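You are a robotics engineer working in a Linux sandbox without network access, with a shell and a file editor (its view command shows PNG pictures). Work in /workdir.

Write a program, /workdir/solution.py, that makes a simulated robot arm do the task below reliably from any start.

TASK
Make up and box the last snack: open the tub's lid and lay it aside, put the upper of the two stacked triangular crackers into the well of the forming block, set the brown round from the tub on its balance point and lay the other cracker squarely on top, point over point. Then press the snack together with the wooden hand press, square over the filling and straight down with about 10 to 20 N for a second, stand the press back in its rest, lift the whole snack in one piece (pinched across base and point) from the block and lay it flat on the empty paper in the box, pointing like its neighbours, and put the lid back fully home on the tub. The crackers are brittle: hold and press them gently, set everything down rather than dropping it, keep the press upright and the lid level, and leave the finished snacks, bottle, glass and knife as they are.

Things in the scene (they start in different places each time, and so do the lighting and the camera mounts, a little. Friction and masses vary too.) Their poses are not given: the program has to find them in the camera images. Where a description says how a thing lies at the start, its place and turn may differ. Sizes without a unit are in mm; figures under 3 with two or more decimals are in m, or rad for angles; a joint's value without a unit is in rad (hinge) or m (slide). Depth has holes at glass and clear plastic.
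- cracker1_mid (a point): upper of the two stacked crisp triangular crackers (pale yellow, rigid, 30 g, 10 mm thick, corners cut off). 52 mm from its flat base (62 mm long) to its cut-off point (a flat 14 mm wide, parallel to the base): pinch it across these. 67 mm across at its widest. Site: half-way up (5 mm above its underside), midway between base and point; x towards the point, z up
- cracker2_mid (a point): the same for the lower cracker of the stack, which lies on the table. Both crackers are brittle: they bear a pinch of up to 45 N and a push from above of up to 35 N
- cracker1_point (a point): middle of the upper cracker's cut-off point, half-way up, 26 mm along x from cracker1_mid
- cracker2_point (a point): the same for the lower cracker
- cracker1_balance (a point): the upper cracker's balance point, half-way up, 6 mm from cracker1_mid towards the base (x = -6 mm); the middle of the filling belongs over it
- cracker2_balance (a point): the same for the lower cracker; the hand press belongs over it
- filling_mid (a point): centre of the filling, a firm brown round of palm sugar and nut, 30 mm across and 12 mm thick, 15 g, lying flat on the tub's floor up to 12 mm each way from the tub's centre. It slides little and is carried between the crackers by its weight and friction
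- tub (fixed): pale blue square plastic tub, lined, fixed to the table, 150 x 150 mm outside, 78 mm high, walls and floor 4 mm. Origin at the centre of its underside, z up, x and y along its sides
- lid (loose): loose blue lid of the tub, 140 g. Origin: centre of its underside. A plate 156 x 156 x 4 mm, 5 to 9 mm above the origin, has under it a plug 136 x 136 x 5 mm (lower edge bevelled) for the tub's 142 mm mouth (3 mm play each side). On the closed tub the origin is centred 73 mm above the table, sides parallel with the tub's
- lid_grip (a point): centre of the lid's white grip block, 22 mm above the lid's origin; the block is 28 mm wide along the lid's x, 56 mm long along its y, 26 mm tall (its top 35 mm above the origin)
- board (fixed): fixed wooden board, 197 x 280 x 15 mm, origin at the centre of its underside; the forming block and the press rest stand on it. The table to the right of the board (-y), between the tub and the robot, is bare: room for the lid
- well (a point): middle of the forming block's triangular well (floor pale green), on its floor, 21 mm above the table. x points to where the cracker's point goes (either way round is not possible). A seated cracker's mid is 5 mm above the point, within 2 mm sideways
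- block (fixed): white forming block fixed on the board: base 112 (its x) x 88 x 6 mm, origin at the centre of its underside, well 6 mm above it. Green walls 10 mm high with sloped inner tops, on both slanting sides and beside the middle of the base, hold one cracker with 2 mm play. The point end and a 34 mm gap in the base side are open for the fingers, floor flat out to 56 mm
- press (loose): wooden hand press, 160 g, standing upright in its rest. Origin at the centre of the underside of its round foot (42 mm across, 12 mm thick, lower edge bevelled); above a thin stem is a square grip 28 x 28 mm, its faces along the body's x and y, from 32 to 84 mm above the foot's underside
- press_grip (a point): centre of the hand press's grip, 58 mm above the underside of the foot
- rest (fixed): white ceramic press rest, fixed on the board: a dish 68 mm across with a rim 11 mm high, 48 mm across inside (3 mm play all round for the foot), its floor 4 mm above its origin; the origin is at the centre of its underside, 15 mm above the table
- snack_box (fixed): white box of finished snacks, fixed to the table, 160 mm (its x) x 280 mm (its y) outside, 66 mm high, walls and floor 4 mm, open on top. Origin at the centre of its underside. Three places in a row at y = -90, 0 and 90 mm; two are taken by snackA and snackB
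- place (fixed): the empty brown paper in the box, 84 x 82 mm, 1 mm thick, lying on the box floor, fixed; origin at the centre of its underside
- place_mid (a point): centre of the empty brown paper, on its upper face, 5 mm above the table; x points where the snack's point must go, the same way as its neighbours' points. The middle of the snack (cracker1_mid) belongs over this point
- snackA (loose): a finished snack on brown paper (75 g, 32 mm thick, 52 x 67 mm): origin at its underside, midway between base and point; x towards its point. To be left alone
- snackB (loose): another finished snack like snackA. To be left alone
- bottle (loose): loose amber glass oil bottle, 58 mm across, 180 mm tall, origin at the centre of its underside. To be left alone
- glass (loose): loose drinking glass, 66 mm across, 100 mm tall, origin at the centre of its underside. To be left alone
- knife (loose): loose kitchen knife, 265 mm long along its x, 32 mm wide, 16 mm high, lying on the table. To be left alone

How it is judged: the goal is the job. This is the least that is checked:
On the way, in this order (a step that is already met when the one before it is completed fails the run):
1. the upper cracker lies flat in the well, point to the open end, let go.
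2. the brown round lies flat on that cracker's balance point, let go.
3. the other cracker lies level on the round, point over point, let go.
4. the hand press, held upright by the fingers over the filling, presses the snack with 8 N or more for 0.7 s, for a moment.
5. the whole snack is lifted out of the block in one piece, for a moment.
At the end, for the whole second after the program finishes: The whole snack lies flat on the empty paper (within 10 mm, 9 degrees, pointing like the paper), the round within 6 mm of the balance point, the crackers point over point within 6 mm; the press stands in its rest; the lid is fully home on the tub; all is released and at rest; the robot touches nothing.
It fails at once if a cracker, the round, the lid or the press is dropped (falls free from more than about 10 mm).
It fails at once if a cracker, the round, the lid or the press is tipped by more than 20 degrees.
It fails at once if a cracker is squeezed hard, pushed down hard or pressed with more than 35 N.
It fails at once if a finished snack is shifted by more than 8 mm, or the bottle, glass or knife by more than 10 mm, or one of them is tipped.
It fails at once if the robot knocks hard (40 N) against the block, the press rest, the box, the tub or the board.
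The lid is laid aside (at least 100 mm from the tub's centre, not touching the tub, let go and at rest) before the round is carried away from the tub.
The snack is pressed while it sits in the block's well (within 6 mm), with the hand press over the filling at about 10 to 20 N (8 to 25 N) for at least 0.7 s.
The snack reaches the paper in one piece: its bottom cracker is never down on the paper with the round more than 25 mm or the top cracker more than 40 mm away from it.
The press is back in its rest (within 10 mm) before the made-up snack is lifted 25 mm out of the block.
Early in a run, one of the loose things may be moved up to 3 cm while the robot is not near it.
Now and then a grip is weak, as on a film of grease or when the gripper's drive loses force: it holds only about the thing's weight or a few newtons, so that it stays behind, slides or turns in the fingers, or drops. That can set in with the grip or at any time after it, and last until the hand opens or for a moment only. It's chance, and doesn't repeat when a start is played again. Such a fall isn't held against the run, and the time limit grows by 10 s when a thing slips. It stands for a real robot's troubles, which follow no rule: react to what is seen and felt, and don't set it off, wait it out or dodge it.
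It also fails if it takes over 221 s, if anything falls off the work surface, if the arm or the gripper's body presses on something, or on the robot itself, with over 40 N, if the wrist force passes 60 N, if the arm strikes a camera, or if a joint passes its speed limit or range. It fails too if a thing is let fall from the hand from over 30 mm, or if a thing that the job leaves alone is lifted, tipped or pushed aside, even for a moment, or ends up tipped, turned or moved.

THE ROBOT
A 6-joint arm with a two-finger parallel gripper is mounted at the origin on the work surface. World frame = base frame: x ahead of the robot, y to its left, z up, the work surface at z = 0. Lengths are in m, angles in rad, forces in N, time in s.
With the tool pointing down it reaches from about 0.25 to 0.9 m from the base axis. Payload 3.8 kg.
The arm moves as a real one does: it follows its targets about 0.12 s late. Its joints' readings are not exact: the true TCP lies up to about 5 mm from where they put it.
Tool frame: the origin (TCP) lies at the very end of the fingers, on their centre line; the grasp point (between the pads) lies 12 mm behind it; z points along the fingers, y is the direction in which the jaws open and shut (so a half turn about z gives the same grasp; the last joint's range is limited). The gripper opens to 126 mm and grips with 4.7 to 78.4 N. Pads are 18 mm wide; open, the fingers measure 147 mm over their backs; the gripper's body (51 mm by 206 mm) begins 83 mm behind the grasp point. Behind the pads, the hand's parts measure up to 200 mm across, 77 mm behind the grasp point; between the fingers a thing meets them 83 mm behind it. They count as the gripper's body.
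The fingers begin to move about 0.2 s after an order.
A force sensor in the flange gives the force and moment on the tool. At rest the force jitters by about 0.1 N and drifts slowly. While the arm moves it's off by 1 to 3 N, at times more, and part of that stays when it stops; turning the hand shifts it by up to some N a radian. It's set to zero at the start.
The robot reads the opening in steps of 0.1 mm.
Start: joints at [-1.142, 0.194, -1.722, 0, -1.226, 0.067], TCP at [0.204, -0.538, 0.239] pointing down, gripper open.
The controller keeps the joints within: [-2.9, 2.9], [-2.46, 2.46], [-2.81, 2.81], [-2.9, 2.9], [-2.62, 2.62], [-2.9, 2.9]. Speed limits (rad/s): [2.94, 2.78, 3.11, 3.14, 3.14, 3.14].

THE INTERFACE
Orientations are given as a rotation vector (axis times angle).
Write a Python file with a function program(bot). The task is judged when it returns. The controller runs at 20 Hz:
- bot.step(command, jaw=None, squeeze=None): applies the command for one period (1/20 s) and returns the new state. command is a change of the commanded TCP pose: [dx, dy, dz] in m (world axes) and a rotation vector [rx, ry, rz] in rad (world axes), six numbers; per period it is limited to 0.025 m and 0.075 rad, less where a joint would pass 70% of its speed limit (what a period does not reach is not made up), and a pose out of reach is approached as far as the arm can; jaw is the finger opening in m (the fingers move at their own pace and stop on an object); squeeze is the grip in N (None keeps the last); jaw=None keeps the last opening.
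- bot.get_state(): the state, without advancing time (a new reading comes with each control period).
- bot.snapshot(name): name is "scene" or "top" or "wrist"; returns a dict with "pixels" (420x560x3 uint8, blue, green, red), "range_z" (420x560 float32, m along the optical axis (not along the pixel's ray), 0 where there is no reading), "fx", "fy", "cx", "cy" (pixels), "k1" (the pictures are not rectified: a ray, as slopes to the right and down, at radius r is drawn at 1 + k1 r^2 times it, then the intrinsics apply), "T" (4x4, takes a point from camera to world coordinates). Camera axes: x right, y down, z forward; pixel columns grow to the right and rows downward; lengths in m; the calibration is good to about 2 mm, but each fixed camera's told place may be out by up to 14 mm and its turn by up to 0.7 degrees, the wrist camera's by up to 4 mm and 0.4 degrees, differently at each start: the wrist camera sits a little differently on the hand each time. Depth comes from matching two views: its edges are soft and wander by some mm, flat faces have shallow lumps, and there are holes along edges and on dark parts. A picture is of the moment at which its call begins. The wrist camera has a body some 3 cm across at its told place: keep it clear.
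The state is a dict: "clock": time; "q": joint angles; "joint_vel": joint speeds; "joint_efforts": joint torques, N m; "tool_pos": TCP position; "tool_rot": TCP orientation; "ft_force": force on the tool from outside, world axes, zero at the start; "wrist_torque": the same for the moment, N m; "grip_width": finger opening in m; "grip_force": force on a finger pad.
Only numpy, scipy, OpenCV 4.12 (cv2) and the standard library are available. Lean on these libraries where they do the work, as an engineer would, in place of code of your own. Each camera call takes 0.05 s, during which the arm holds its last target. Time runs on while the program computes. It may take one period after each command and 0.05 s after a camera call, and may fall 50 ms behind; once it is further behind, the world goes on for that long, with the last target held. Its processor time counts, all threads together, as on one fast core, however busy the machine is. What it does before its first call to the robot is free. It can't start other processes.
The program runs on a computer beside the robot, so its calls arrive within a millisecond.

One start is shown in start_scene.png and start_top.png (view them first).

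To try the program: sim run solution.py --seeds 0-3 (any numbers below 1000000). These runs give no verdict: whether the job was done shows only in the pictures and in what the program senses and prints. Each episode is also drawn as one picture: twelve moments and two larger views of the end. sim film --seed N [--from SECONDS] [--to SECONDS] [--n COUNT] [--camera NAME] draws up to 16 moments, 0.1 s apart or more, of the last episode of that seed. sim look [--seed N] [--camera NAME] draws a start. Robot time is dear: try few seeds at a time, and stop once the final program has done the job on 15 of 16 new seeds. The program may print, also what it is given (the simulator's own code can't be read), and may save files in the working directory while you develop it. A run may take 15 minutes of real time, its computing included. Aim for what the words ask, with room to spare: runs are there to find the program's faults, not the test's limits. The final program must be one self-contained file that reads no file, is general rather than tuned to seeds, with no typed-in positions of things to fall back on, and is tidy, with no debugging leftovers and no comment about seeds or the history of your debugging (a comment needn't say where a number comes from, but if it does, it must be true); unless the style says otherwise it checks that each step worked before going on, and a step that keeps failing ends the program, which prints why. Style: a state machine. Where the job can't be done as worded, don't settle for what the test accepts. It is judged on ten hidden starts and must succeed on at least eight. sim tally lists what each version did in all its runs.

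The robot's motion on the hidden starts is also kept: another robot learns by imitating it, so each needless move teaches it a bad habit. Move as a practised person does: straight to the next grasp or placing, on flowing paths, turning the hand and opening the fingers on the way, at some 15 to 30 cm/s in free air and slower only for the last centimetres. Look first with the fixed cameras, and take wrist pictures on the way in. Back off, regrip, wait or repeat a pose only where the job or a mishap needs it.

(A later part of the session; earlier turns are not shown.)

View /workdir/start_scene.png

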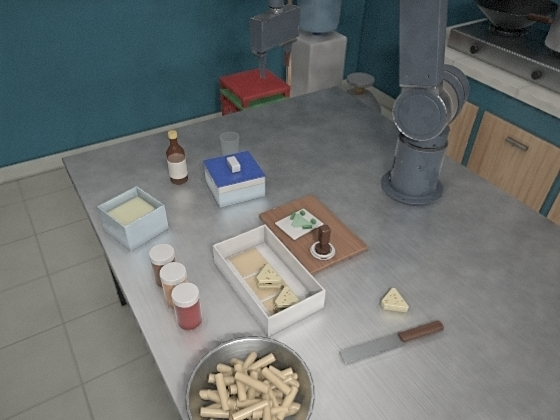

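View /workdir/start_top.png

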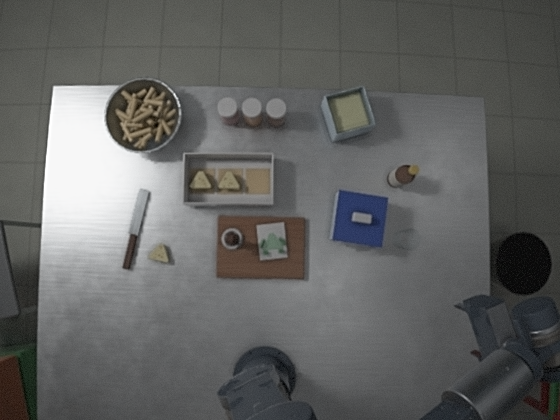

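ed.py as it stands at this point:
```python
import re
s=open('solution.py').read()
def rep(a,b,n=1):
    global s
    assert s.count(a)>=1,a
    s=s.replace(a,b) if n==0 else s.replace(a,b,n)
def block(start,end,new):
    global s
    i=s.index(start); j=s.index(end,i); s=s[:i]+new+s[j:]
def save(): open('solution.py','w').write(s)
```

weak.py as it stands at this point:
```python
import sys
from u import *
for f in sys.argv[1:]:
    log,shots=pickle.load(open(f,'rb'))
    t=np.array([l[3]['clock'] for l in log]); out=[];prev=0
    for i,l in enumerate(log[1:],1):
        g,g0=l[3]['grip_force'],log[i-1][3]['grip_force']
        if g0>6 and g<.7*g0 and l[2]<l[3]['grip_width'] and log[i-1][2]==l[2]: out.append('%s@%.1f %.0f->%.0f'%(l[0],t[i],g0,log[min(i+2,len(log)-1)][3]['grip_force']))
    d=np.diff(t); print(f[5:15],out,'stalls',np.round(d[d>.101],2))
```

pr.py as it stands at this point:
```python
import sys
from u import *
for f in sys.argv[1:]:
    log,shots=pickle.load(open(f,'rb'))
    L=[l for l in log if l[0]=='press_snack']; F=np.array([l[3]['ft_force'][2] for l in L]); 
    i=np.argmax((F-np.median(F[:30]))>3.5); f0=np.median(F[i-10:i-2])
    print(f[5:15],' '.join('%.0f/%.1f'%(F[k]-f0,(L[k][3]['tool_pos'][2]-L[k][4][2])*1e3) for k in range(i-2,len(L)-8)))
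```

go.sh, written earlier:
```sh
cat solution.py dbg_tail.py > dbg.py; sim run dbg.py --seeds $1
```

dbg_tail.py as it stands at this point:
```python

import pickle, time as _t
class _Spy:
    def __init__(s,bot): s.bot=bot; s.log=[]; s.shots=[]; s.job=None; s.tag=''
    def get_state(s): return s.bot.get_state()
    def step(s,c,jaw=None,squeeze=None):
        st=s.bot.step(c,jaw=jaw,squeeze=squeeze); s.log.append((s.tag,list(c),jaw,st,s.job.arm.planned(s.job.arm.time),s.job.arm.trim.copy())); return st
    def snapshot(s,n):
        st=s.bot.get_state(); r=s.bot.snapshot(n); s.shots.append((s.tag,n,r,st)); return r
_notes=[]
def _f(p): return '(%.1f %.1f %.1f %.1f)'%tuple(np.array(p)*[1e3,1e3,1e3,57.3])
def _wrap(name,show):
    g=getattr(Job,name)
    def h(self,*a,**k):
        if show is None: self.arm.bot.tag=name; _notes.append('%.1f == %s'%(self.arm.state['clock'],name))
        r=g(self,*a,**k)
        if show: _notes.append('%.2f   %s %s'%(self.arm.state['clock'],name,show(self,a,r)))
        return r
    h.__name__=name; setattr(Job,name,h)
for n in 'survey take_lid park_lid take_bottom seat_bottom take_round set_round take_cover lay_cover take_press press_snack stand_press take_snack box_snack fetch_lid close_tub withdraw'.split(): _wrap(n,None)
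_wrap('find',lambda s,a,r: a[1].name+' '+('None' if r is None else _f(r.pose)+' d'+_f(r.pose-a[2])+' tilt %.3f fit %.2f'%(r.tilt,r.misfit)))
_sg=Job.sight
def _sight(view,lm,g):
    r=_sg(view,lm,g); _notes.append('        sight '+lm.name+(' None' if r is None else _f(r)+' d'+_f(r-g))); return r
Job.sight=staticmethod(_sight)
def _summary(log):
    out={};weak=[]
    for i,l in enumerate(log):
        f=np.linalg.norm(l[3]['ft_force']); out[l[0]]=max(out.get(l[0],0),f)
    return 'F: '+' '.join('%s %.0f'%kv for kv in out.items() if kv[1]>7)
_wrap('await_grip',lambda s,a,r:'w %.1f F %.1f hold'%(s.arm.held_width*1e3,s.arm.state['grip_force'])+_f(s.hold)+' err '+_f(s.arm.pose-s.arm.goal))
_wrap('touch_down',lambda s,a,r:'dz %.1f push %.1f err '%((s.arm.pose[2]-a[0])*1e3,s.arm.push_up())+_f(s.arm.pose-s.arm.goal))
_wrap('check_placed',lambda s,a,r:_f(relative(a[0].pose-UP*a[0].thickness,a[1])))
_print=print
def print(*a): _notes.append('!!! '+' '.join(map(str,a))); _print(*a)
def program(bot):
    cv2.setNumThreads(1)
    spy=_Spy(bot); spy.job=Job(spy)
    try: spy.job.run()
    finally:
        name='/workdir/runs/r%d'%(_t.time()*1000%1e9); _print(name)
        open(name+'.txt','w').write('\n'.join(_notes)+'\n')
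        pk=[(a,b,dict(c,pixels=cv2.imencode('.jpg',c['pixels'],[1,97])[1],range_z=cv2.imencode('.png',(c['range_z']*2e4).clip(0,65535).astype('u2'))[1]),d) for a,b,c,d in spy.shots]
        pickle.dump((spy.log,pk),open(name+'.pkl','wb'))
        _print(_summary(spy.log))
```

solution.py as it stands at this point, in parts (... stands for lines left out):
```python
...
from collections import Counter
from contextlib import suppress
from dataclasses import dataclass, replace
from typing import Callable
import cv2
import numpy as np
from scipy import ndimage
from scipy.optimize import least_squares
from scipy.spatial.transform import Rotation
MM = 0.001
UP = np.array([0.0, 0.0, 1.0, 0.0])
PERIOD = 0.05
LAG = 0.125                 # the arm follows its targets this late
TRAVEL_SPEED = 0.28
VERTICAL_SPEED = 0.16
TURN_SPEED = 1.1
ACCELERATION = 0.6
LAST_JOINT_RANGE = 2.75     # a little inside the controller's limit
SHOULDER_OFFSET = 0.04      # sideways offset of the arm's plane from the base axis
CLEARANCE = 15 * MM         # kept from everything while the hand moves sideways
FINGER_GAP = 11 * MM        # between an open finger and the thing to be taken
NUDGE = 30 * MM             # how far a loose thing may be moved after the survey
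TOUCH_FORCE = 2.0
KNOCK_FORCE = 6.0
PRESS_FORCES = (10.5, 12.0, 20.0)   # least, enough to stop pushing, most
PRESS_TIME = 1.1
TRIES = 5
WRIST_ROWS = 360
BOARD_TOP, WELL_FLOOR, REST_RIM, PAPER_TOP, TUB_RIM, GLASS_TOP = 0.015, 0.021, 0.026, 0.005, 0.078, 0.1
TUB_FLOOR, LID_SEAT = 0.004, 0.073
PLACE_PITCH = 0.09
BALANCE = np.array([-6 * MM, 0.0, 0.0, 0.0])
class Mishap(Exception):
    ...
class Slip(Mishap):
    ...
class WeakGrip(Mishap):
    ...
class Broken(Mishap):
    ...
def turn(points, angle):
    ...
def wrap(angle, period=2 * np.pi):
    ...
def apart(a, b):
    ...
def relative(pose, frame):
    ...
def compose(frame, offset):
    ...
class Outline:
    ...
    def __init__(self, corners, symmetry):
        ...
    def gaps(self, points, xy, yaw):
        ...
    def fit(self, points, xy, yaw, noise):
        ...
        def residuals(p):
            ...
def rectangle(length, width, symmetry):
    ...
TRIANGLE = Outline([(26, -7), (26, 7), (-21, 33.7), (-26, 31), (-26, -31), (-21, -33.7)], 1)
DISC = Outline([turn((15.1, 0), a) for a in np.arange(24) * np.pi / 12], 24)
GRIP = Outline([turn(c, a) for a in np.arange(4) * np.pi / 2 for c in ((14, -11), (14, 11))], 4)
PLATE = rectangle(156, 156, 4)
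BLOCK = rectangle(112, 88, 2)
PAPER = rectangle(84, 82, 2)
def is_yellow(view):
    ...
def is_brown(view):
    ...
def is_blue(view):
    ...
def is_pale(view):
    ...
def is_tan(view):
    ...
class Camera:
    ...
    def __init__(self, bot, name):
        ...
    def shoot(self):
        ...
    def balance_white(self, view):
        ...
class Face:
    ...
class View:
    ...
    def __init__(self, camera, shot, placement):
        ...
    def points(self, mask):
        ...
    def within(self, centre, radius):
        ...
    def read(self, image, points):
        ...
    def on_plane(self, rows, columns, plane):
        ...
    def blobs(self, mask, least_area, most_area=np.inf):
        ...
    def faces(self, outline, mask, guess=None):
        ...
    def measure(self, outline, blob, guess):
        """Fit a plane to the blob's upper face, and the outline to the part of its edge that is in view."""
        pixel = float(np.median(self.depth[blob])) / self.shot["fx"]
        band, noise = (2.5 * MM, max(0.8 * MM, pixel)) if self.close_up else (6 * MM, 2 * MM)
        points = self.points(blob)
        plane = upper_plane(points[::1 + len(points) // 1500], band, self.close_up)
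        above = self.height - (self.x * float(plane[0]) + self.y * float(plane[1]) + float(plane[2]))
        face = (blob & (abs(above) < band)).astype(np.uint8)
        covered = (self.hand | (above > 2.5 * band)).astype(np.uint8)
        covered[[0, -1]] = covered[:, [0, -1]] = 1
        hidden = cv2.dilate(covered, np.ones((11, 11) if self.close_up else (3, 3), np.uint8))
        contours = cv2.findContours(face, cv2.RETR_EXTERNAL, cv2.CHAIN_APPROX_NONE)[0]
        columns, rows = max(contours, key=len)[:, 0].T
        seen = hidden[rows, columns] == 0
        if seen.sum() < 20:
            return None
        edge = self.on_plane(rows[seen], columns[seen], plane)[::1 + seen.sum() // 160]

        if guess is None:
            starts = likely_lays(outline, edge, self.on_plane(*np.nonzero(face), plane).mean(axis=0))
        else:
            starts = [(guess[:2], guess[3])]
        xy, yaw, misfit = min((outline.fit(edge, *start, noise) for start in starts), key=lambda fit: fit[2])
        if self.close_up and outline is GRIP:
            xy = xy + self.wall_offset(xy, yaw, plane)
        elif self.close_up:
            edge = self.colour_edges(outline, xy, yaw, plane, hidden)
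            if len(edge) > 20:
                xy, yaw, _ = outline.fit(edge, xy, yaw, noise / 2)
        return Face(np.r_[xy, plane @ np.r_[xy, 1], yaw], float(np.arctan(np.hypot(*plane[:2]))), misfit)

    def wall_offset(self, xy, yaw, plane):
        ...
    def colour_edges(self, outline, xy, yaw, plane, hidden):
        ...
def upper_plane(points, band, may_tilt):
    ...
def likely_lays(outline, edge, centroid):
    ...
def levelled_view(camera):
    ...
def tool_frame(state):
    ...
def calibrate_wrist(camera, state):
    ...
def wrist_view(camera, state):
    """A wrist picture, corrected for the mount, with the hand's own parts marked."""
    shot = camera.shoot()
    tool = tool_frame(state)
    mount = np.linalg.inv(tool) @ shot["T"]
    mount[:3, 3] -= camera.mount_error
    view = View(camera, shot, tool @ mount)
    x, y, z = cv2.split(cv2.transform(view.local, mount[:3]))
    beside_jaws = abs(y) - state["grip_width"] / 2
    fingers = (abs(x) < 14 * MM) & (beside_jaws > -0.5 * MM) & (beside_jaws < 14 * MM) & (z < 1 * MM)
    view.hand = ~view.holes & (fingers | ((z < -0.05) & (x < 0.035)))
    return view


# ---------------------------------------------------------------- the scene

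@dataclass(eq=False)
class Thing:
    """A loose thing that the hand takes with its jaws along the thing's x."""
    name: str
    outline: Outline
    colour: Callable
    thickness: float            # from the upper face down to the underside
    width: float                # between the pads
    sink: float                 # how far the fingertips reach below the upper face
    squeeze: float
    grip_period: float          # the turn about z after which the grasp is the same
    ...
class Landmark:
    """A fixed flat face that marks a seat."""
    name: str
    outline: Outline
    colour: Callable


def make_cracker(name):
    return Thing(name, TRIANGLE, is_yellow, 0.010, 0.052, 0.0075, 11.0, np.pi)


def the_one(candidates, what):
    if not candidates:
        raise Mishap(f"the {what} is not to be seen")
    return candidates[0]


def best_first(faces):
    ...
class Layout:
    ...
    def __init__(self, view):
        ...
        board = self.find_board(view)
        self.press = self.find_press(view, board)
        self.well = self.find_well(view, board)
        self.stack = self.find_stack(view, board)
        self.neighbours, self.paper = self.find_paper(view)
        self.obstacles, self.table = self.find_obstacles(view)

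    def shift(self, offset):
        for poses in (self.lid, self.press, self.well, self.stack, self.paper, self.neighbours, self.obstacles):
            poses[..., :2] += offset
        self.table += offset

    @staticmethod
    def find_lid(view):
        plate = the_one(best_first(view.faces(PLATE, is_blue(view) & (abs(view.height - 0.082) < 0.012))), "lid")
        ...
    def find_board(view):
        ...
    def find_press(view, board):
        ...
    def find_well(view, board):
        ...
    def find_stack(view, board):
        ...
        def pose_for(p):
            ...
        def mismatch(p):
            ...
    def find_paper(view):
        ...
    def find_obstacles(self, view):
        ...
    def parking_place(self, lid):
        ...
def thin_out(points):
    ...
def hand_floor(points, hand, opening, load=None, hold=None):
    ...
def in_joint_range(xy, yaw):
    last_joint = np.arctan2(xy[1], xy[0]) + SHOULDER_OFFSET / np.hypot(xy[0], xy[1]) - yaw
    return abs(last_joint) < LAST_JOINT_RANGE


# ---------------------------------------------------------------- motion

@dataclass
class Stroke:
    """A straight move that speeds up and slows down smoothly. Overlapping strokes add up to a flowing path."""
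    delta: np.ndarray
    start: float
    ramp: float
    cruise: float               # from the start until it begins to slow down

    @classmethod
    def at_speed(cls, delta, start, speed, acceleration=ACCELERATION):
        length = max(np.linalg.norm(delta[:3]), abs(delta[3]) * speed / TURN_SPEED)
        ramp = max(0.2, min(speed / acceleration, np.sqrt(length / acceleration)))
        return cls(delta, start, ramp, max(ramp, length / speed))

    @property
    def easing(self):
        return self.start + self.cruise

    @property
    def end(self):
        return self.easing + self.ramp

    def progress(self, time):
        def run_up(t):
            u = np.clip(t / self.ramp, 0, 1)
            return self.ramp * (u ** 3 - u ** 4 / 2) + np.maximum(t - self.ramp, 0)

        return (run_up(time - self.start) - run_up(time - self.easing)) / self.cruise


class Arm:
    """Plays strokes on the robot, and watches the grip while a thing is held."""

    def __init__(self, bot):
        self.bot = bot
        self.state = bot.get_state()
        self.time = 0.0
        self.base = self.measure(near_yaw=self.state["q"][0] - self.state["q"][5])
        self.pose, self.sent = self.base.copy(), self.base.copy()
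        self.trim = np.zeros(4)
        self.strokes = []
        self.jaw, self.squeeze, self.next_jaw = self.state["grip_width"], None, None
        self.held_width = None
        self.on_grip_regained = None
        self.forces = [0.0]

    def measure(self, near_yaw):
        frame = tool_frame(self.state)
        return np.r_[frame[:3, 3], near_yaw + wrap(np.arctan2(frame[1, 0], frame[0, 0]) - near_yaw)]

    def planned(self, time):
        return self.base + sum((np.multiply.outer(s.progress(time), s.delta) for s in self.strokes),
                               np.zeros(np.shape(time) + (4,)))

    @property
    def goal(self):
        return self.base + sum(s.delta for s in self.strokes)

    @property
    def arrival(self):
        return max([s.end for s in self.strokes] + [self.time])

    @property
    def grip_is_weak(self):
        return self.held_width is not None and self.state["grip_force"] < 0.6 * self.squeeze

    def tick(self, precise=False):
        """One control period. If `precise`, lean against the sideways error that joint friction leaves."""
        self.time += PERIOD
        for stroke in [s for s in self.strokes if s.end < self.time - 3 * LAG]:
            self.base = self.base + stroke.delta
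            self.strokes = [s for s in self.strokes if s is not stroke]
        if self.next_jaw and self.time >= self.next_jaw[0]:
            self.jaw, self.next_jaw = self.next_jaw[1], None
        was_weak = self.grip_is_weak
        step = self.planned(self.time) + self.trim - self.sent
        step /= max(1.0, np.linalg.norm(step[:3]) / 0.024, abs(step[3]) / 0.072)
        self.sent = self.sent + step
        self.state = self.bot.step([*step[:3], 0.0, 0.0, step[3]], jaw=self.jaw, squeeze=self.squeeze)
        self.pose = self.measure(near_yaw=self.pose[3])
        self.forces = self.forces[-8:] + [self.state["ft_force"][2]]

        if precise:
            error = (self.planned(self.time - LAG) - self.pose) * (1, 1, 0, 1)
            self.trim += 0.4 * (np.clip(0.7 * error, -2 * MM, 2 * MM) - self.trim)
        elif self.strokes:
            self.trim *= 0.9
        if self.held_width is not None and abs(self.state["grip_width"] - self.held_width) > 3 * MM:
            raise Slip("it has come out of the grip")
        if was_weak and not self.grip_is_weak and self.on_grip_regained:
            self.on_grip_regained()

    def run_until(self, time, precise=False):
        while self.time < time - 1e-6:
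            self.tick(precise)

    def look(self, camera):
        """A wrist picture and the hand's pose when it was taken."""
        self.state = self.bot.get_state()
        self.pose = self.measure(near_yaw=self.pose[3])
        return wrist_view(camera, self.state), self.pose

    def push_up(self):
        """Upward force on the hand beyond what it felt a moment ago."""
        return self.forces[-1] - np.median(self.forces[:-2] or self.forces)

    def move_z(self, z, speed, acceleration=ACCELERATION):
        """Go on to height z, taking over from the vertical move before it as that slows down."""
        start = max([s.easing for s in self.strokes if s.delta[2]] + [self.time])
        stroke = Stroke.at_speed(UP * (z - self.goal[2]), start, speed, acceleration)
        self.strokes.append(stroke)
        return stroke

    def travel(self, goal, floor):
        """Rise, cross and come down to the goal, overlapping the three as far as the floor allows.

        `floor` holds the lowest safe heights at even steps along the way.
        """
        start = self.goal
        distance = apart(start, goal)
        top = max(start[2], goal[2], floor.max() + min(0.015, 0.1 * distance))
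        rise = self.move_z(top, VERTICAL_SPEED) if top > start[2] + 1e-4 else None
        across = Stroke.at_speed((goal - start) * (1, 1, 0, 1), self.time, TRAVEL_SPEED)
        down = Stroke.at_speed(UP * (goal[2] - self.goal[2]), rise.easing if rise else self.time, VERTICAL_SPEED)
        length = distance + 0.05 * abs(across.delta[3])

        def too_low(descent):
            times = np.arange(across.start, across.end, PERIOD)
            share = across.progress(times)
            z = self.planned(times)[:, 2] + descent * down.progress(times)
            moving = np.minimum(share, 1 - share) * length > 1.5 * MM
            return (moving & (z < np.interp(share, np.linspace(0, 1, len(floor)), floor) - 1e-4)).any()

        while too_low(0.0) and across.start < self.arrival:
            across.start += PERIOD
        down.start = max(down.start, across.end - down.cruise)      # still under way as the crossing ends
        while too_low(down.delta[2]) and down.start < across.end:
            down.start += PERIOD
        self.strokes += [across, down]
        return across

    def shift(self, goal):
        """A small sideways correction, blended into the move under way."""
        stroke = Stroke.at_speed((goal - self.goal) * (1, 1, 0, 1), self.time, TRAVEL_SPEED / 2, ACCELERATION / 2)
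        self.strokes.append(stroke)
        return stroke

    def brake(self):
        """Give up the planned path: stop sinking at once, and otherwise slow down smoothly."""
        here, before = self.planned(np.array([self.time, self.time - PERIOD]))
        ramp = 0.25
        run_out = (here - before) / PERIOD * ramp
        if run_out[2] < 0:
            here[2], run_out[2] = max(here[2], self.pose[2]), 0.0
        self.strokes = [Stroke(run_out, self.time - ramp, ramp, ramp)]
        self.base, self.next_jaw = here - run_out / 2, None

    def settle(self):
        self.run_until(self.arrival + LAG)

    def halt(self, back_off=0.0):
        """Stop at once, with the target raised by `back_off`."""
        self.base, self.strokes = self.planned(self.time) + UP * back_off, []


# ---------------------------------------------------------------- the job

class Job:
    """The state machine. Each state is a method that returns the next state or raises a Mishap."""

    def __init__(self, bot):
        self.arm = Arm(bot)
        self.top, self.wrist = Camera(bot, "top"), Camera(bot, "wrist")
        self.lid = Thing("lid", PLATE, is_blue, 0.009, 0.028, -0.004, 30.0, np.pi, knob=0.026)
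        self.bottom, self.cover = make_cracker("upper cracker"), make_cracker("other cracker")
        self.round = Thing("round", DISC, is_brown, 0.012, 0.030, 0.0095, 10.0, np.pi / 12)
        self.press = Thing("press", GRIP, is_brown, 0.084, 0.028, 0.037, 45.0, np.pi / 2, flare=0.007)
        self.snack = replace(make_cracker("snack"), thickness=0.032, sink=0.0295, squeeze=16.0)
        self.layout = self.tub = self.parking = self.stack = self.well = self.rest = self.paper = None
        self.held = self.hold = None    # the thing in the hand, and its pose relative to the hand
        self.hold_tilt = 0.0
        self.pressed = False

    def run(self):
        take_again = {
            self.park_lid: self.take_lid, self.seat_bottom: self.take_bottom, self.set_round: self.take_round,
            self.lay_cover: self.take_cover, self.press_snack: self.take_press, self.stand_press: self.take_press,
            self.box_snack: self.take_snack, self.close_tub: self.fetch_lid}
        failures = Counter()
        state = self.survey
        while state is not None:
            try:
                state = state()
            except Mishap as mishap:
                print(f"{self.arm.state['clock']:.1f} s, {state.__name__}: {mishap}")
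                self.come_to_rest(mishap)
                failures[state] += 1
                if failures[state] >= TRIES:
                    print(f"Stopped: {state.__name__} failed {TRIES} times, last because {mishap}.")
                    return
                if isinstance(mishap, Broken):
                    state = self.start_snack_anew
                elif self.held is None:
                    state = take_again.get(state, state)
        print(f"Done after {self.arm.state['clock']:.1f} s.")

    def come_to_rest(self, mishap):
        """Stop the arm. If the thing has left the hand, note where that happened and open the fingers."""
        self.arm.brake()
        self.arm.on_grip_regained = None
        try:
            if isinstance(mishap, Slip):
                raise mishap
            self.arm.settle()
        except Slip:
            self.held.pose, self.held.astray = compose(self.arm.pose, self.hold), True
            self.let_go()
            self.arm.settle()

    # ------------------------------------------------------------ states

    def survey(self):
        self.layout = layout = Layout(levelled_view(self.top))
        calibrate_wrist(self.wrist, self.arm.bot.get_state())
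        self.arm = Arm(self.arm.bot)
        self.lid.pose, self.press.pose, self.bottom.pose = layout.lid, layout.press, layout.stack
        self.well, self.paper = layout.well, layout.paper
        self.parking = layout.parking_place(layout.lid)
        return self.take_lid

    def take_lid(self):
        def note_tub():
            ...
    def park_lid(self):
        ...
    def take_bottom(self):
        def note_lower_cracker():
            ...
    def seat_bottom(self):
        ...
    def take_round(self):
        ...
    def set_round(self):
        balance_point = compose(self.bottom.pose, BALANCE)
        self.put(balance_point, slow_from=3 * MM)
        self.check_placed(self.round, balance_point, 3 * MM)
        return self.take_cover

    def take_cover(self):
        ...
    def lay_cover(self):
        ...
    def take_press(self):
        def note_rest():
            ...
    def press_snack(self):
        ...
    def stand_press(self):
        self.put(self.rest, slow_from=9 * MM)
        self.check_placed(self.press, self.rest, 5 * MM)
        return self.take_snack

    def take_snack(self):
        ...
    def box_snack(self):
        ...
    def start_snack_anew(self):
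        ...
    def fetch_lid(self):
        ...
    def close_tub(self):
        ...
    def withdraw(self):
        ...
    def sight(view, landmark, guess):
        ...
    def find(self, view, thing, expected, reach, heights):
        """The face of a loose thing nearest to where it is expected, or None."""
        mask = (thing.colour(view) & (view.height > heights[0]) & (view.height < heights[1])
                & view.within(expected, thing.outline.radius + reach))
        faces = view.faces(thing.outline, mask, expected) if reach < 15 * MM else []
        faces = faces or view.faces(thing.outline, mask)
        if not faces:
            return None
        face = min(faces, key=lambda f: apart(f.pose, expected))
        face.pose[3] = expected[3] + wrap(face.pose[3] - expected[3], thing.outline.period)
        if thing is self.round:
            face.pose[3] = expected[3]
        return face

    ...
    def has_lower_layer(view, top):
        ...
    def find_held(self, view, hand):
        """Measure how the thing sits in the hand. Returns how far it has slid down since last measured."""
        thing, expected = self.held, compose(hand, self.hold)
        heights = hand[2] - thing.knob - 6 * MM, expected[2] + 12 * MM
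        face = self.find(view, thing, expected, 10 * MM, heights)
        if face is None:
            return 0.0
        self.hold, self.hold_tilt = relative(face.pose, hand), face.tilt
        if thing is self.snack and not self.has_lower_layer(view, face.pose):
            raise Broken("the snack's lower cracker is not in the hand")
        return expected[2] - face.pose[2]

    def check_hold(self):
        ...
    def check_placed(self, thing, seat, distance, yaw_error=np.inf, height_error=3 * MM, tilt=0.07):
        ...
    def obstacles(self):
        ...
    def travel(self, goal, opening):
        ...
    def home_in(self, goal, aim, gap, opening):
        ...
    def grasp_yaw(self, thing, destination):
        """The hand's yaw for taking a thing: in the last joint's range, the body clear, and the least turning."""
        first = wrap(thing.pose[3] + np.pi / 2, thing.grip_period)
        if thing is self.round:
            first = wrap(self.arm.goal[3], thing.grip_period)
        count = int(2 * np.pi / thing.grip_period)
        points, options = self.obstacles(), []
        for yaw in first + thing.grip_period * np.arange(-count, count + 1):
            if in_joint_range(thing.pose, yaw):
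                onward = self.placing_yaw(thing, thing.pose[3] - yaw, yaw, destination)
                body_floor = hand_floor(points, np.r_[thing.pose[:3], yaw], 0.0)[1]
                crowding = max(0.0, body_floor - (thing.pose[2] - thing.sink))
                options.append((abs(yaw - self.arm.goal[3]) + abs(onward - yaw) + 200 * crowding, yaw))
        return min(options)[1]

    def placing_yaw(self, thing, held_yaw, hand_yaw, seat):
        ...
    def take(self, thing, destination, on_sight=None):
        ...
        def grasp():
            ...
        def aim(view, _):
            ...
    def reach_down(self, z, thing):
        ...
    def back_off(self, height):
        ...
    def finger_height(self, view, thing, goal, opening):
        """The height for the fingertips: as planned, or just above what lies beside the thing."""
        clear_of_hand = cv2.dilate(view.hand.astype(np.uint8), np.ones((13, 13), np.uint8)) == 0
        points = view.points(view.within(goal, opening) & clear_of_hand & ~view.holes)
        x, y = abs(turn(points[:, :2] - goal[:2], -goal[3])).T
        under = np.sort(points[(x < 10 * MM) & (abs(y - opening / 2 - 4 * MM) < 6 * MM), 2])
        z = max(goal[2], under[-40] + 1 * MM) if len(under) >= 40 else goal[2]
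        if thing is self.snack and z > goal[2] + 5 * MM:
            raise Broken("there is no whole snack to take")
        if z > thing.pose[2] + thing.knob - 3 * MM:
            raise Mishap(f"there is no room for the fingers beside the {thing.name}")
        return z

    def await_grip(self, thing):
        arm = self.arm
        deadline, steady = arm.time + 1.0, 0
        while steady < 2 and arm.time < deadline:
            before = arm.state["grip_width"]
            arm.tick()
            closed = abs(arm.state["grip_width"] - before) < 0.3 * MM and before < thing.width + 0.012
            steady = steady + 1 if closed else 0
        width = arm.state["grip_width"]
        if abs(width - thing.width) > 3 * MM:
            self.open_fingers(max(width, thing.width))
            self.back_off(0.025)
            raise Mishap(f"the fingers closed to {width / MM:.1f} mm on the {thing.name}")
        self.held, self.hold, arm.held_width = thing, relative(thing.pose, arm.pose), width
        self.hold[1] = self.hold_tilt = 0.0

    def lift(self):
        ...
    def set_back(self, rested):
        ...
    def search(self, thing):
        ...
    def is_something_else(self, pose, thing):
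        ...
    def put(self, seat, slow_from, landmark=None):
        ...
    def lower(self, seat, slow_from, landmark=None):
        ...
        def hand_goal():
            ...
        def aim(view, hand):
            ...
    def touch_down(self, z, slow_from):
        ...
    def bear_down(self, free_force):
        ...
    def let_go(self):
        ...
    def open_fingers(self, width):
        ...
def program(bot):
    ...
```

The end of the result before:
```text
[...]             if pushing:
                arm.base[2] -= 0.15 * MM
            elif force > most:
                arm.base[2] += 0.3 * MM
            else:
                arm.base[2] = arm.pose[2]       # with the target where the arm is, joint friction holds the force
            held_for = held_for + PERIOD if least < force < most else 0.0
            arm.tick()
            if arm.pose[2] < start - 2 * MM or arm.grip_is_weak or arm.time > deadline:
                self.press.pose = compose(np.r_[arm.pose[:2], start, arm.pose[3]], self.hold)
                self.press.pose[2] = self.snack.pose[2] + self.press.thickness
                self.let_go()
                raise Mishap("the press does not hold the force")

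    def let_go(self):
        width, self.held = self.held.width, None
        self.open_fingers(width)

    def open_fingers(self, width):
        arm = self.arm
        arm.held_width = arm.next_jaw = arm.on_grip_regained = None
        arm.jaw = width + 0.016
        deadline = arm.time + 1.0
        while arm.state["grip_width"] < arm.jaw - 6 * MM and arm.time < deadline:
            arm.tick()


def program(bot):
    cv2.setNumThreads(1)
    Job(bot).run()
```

```bash
cd /workdir; cat > e8.py <<'E'
from ed import *
block('        self.lid = Thing("lid"',"        self.layout = self.tub",'''        self.lid = Thing("lid", PLATE, is_blue, thickness=0.009, width=0.028, sink=-0.004, squeeze=30.0, knob=0.026)
        self.bottom = Thing("upper cracker", TRIANGLE, is_yellow, thickness=0.010, width=0.052, sink=0.0075,
                            squeeze=11.0)
        self.cover = replace(self.bottom, name="other cracker")
        self.snack = replace(self.bottom, name="snack", thickness=0.032, sink=0.0295, squeeze=16.0)
        self.round = Thing("round", DISC, is_brown, thickness=0.012, width=0.030, sink=0.0095, squeeze=10.0,
                           grip_period=np.pi / 12)
        self.press = Thing("press", GRIP, is_brown, thickness=0.084, width=0.028, sink=0.037, squeeze=45.0,
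                           grip_period=np.pi / 2, flare=0.007)
        # Seats: where the undersides of the things belong.
''')
block("def make_cracker","def the_one","")
rep("    grip_period: float          # the","    grip_period: float = np.pi  # the")
block("        try:\n            if isinstance(mishap, Slip):","    # ------------------------------------------------------------ states",'''        if not isinstance(mishap, Slip):
            with suppress(Slip):
                self.arm.settle()
                return
        self.held.pose, self.held.astray = compose(self.arm.pose, self.hold), True
        self.let_go()
        self.arm.settle()

''')
rep('''        contours = cv2.findContours(face, cv2.RETR_EXTERNAL, cv2.CHAIN_APPROX_NONE)[0]
''','''        contours = cv2.findContours(face, cv2.RETR_EXTERNAL, cv2.CHAIN_APPROX_NONE)[0]
        if not contours:
            return None
''')
rep("self.check_placed(self.press, self.rest, 5 * MM)","self.check_placed(self.press, self.rest, 5 * MM, tilt=0.12)")
rep("self.check_placed(self.round, balance_point, 3 * MM)","self.check_placed(self.round, balance_point, 4 * MM)")
rep('''face.tilt
        if thing is self.snack and''','''face.tilt
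        if thing is self.round:
            self.hold[1] = 0.0      # the pads centre it, and hide the edges that would show this
        if thing is self.snack and''')
rep('''    def shift(self, offset):
        for poses''','''    def shift(self, offset):
        """Move all surveyed poses, in place, by the camera's error."""
        for poses''')
rep('''        self.arm = Arm(self.arm.bot)
''','''        self.arm = Arm(self.arm.bot)    # start from where the arm has settled meanwhile
''')
rep('''    def await_grip(self, thing):
''','''    def await_grip(self, thing):
        """Wait for the fingers to stop, and check that they have the thing's width between them."""
''')
save()
E
python3 e8.py; cat >> dbg_tail.py <<'E'
_hl=Job.has_lower_layer
def _hl2(view,top):
    depth = float(top[2]) - view.height
    side = view.points(is_yellow(view) & (depth > 23 * MM) & (depth < 29 * MM) & ~view.hand)
    _notes.append('   layer %d'%(abs(TRIANGLE.gaps(side[:, :2], top[:2], top[3])) < 4 * MM).sum()); return _hl(view,top)
Job.has_lower_layer=staticmethod(_hl2)
E
rm runs/*; sh go.sh 16-23 | grep -v -E "drawn|peaks|printed"; python3 weak.py runs/*.pkl; cat > summ.sh <<'E'
for f in runs/*.txt; do echo $f; grep -E "check_placed" $f | awk '{printf "%s %s %s | ",$3,$4,$5}'; echo; grep touch_down $f | awk '{printf "%s ",$4}'; grep " layer " $f | tr -d '\n'; echo;  grep -E "None|d\(-?[1-9][0-9]\.|d\([-0-9.]+ -?[1-9][0-9]\.|fit 0\.[7-9]" $f; done
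E
sh summ.sh; python3 pr.py runs/*.pkl | sed -E 's#/[-0-9.]+##g'
```

```text
seed 16: ran (58.59 s, 0.29 s of it while the program computed)
    Done after 57.1 s.
    /workdir/runs/r225024595
    F: park_lid 19 seat_bottom 12 set_round 12 lay_cover 16 press_snack 14 stand_press 9 box_snack 10 close_tub 11
seed 17: ran (59.98 s, 0.38 s of it while the program computed)
    Done after 58.5 s.
    /workdir/runs/r225020692
    F: park_lid 12 take_bottom 17 seat_bottom 9 lay_cover 11 press_snack 15 stand_press 8 box_snack 18 close_tub 7
seed 18: ran (63.46 s, 0.41 s of it while the program computed)
    30.6 s, take_cover: the grip on the other cracker is weak
    Done after 61.9 s.
    /workdir/runs/r225093553
    F: park_lid 28 seat_bottom 17 set_round 13 take_cover 18 lay_cover 13 press_snack 13 stand_press 7 box_snack 22 close_tub 9
seed 19: ran (58.18 s, 0.33 s of it while the program computed)
    Done after 56.7 s.
    /workdir/runs/r225056324
    F: park_lid 10 seat_bottom 8 set_round 7 lay_cover 11 press_snack 15 stand_press 11 close_tub 10
seed 20: ran (60.28 s, 0.28 s of it while the program computed)
    52.3 s, fetch_lid: the grip on the lid is weak
    Done after 58.8 s.
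    /workdir/runs/r225206851
    F: park_lid 16 seat_bottom 9 set_round 9 lay_cover 9 press_snack 14 stand_press 12 box_snack 12 fetch_lid 9
seed 21: ran (54.65 s, 0.25 s of it while the program computed)
    5.8 s, take_lid: the grip on the lid is weak
    26.4 s, set_round: the round is not where it was set down
    33.0 s, set_round: the round is not where it was set down
    39.5 s, set_round: the round is not where it was set down
    46.1 s, set_round: the round is not where it was set down
    52.7 s, set_round: the round is not where it was set down
    Stopped: set_round failed 5 times, last because the round is not where it was set down.
    /workdir/runs/r225206189
    F: take_lid 11 park_lid 16 set_round 12
seed 22: ran (60.91 s, 0.26 s of it while the program computed)
    20.6 s, set_round: the round has slid in the fingers
    34.0 s, take_press: the grip on the press is weak
    Done after 59.4 s.
    /workdir/runs/r225243966
    F: park_lid 9 seat_bottom 10 lay_cover 11 take_press 10 press_snack 14 stand_press 9 close_tub 9
seed 23: ran (58.42 s, 0.22 s of it while the program computed)
    Done after 57.0 s.
    /workdir/runs/r225254993
    F: park_lid 14 seat_bottom 10 take_round 9 lay_cover 15 press_snack 15 stand_press 12 box_snack 12
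8 run
r225020692 ['set_round@22.6 10->2'] stalls []
r225024595 [] stalls []
r225056324 [] stalls []
r225093553 ['take_cover@29.9 11->1', 'take_cover@29.9 6->1'] stalls []
r225206189 ['take_lid@3.6 30->5'] stalls [0.15 0.15 0.15 0.15]
r225206851 ['fetch_lid@51.6 30->5', 'fetch_lid@51.6 8->5'] stalls []
r225243966 ['set_round@20.4 10->1', 'take_press@33.2 45->10'] stalls []
r225254993 [] stalls []
runs/r225020692.txt
(-0.2 -0.3 0.7 | (-0.7 -1.1 0.2 | (-0.6 0.2 -0.2 | (-0.3 -0.3 0.1 | (1.5 0.1 0.1 | (-1.2 0.2 0.1 | (-0.0 0.3 0.0 | 
0.7 0.2 -0.2 0.1 -0.6 0.2 0.1 -0.0    layer 284   layer 316   layer 313
2.81   find lid (645.4 -149.6 80.5 -0.9) d(6.7 -11.2 -0.6 0.2) tilt 0.004 fit 0.50
18.61   find round (655.3 -141.6 14.4 0.0) d(10.0 7.6 -0.2 0.0) tilt 0.011 fit 0.35
        sight empty paper None
runs/r225024595.txt
(0.5 -0.2 0.5 | (0.6 0.2 0.1 | (-0.1 -0.8 -0.2 | (-1.1 -0.5 0.2 | (0.4 -0.0 0.0 | (0.6 -1.2 -0.2 | (0.5 -0.3 -0.0 | 
0.5 0.0 -0.3 0.1 -0.7 0.1 -0.2 -0.0    layer 312   layer 291   layer 308
        sight empty paper(653.9 180.6 3.7 359.7) d(-0.3 -10.2 -0.1 1.3)
runs/r225056324.txt
(-0.1 -0.2 0.5 | (-0.1 0.1 -0.1 | (0.8 -0.1 -0.2 | (-0.4 -0.3 0.2 | (0.3 0.2 0.0 | (-1.2 -1.1 -0.2 | (-0.8 0.1 0.0 | 
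0.5 -0.1 -0.2 0.1 -0.7 0.0 -0.1 0.0    layer 375   layer 412   layer 384
2.27   find lid (562.4 -286.4 80.8 -1.0) d(-9.7 -14.7 -0.7 -0.1) tilt 0.006 fit 0.43
runs/r225093553.txt
(0.7 0.1 0.5 | (0.0 0.6 0.0 | (-0.2 2.1 -0.2 | (-0.0 -0.0 0.1 | (0.7 0.0 0.1 | (-0.6 -1.2 -0.1 | (0.0 0.1 -0.0 | 
0.4 -0.0 -0.2 0.1 -0.4 0.2 -0.1 -0.0    layer 291   layer 318   layer 293
17.50   find round (467.3 -256.2 14.6 0.0) d(7.8 -12.7 -0.1 0.0) tilt 0.009 fit 0.27
runs/r225206189.txt
(0.0 0.3 0.5 | (-0.9 0.1 0.1 | 
-0.1 0.4 -1.2 -0.3 -0.2 -0.2 -0.3 -0.3 
24.36   find round None
25.06   find round None
26.41   find round None
30.06   find round None
30.71   find round None
30.76   find round None
31.71   find round None
32.96   find round None
36.61   find round None
37.26   find round None
37.31   find round None
38.26   find round None
39.51   find round None
43.16   find round None
43.81   find round None
43.86   find round None
44.81   find round None
46.11   find round None
49.76   find round None
50.41   find round None
50.46   find round None
51.41   find round None
52.71   find round None
runs/r225206851.txt
(0.2 0.2 0.5 | (-0.0 -0.2 0.1 | (-0.6 0.1 -0.2 | (-0.3 -0.2 0.2 | (0.1 0.5 0.0 | (-1.1 0.7 -0.3 | (0.3 -0.6 -0.0 | 
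0.4 0.1 -0.2 0.2 -0.7 0.1 -0.3 0.0    layer 385   layer 420   layer 396
        sight empty paper None
runs/r225243966.txt
(0.4 0.1 0.5 | (0.2 0.3 0.0 | (0.0 0.4 -0.2 | (-0.4 -0.3 0.2 | (-0.0 1.0 0.1 | (0.1 0.1 -0.3 | (0.3 -0.5 0.0 | 
0.5 0.0 -0.2 0.2 -0.4 0.3 -0.4 -0.0    layer 391   layer 444   layer 376
runs/r225254993.txt
(-0.2 -0.1 0.8 | (-0.1 -0.3 0.1 | (-0.3 -0.2 -0.2 | (-0.3 -0.2 0.2 | (0.1 0.6 0.1 | (-0.0 -0.3 -0.2 | (0.2 0.5 0.0 | 
0.7 0.1 -0.1 0.1 -0.7 0.1 -0.2 -0.0    layer 442
17.68   find round (644.0 -283.6 13.5 0.0) d(11.7 -9.7 -0.3 0.0) tilt 0.009 fit 0.28
43.38   find snack None
44.03   find snack None
46.33   find snack None
r225020692 0 1 4 6 8 10 14 16 16 16 16 16 16 16 15 15 15 16 16 16 16 15 16 15 15 15 16 15
r225024595 1 3 5 7 9 12 14 14 14 14 14 14 15 14 14 14 14 14 14 14 14 14 14 14 14 14 14
r225056324 -0 -0 8 10 13 16 16 16 16 16 16 16 16 16 17 16 16 16 16 16 16 17 16 16 16 16
r225093553 0 3 6 10 12 14 14 14 13 13 13 14 13 13 13 13 14 14 14 14 14 14 13 13 14 13
numpy/_core/fromnumeric.py:3860: RuntimeWarning: Mean of empty slice.
  return _methods._mean(a, axis=axis, dtype=dtype,
numpy/_core/_methods.py:144: RuntimeWarning: invalid value encountered in scalar divide
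  ret = ret.dtype.type(ret / rcount)
Traceback (most recent call last):
  File "/workdir/pr.py", line 6, in <module>
    i=np.argmax((F-np.median(F[:30]))>3.5); f0=np.median(F[i-10:i-2])
ValueError: attempt to get argmax of an empty sequence
```

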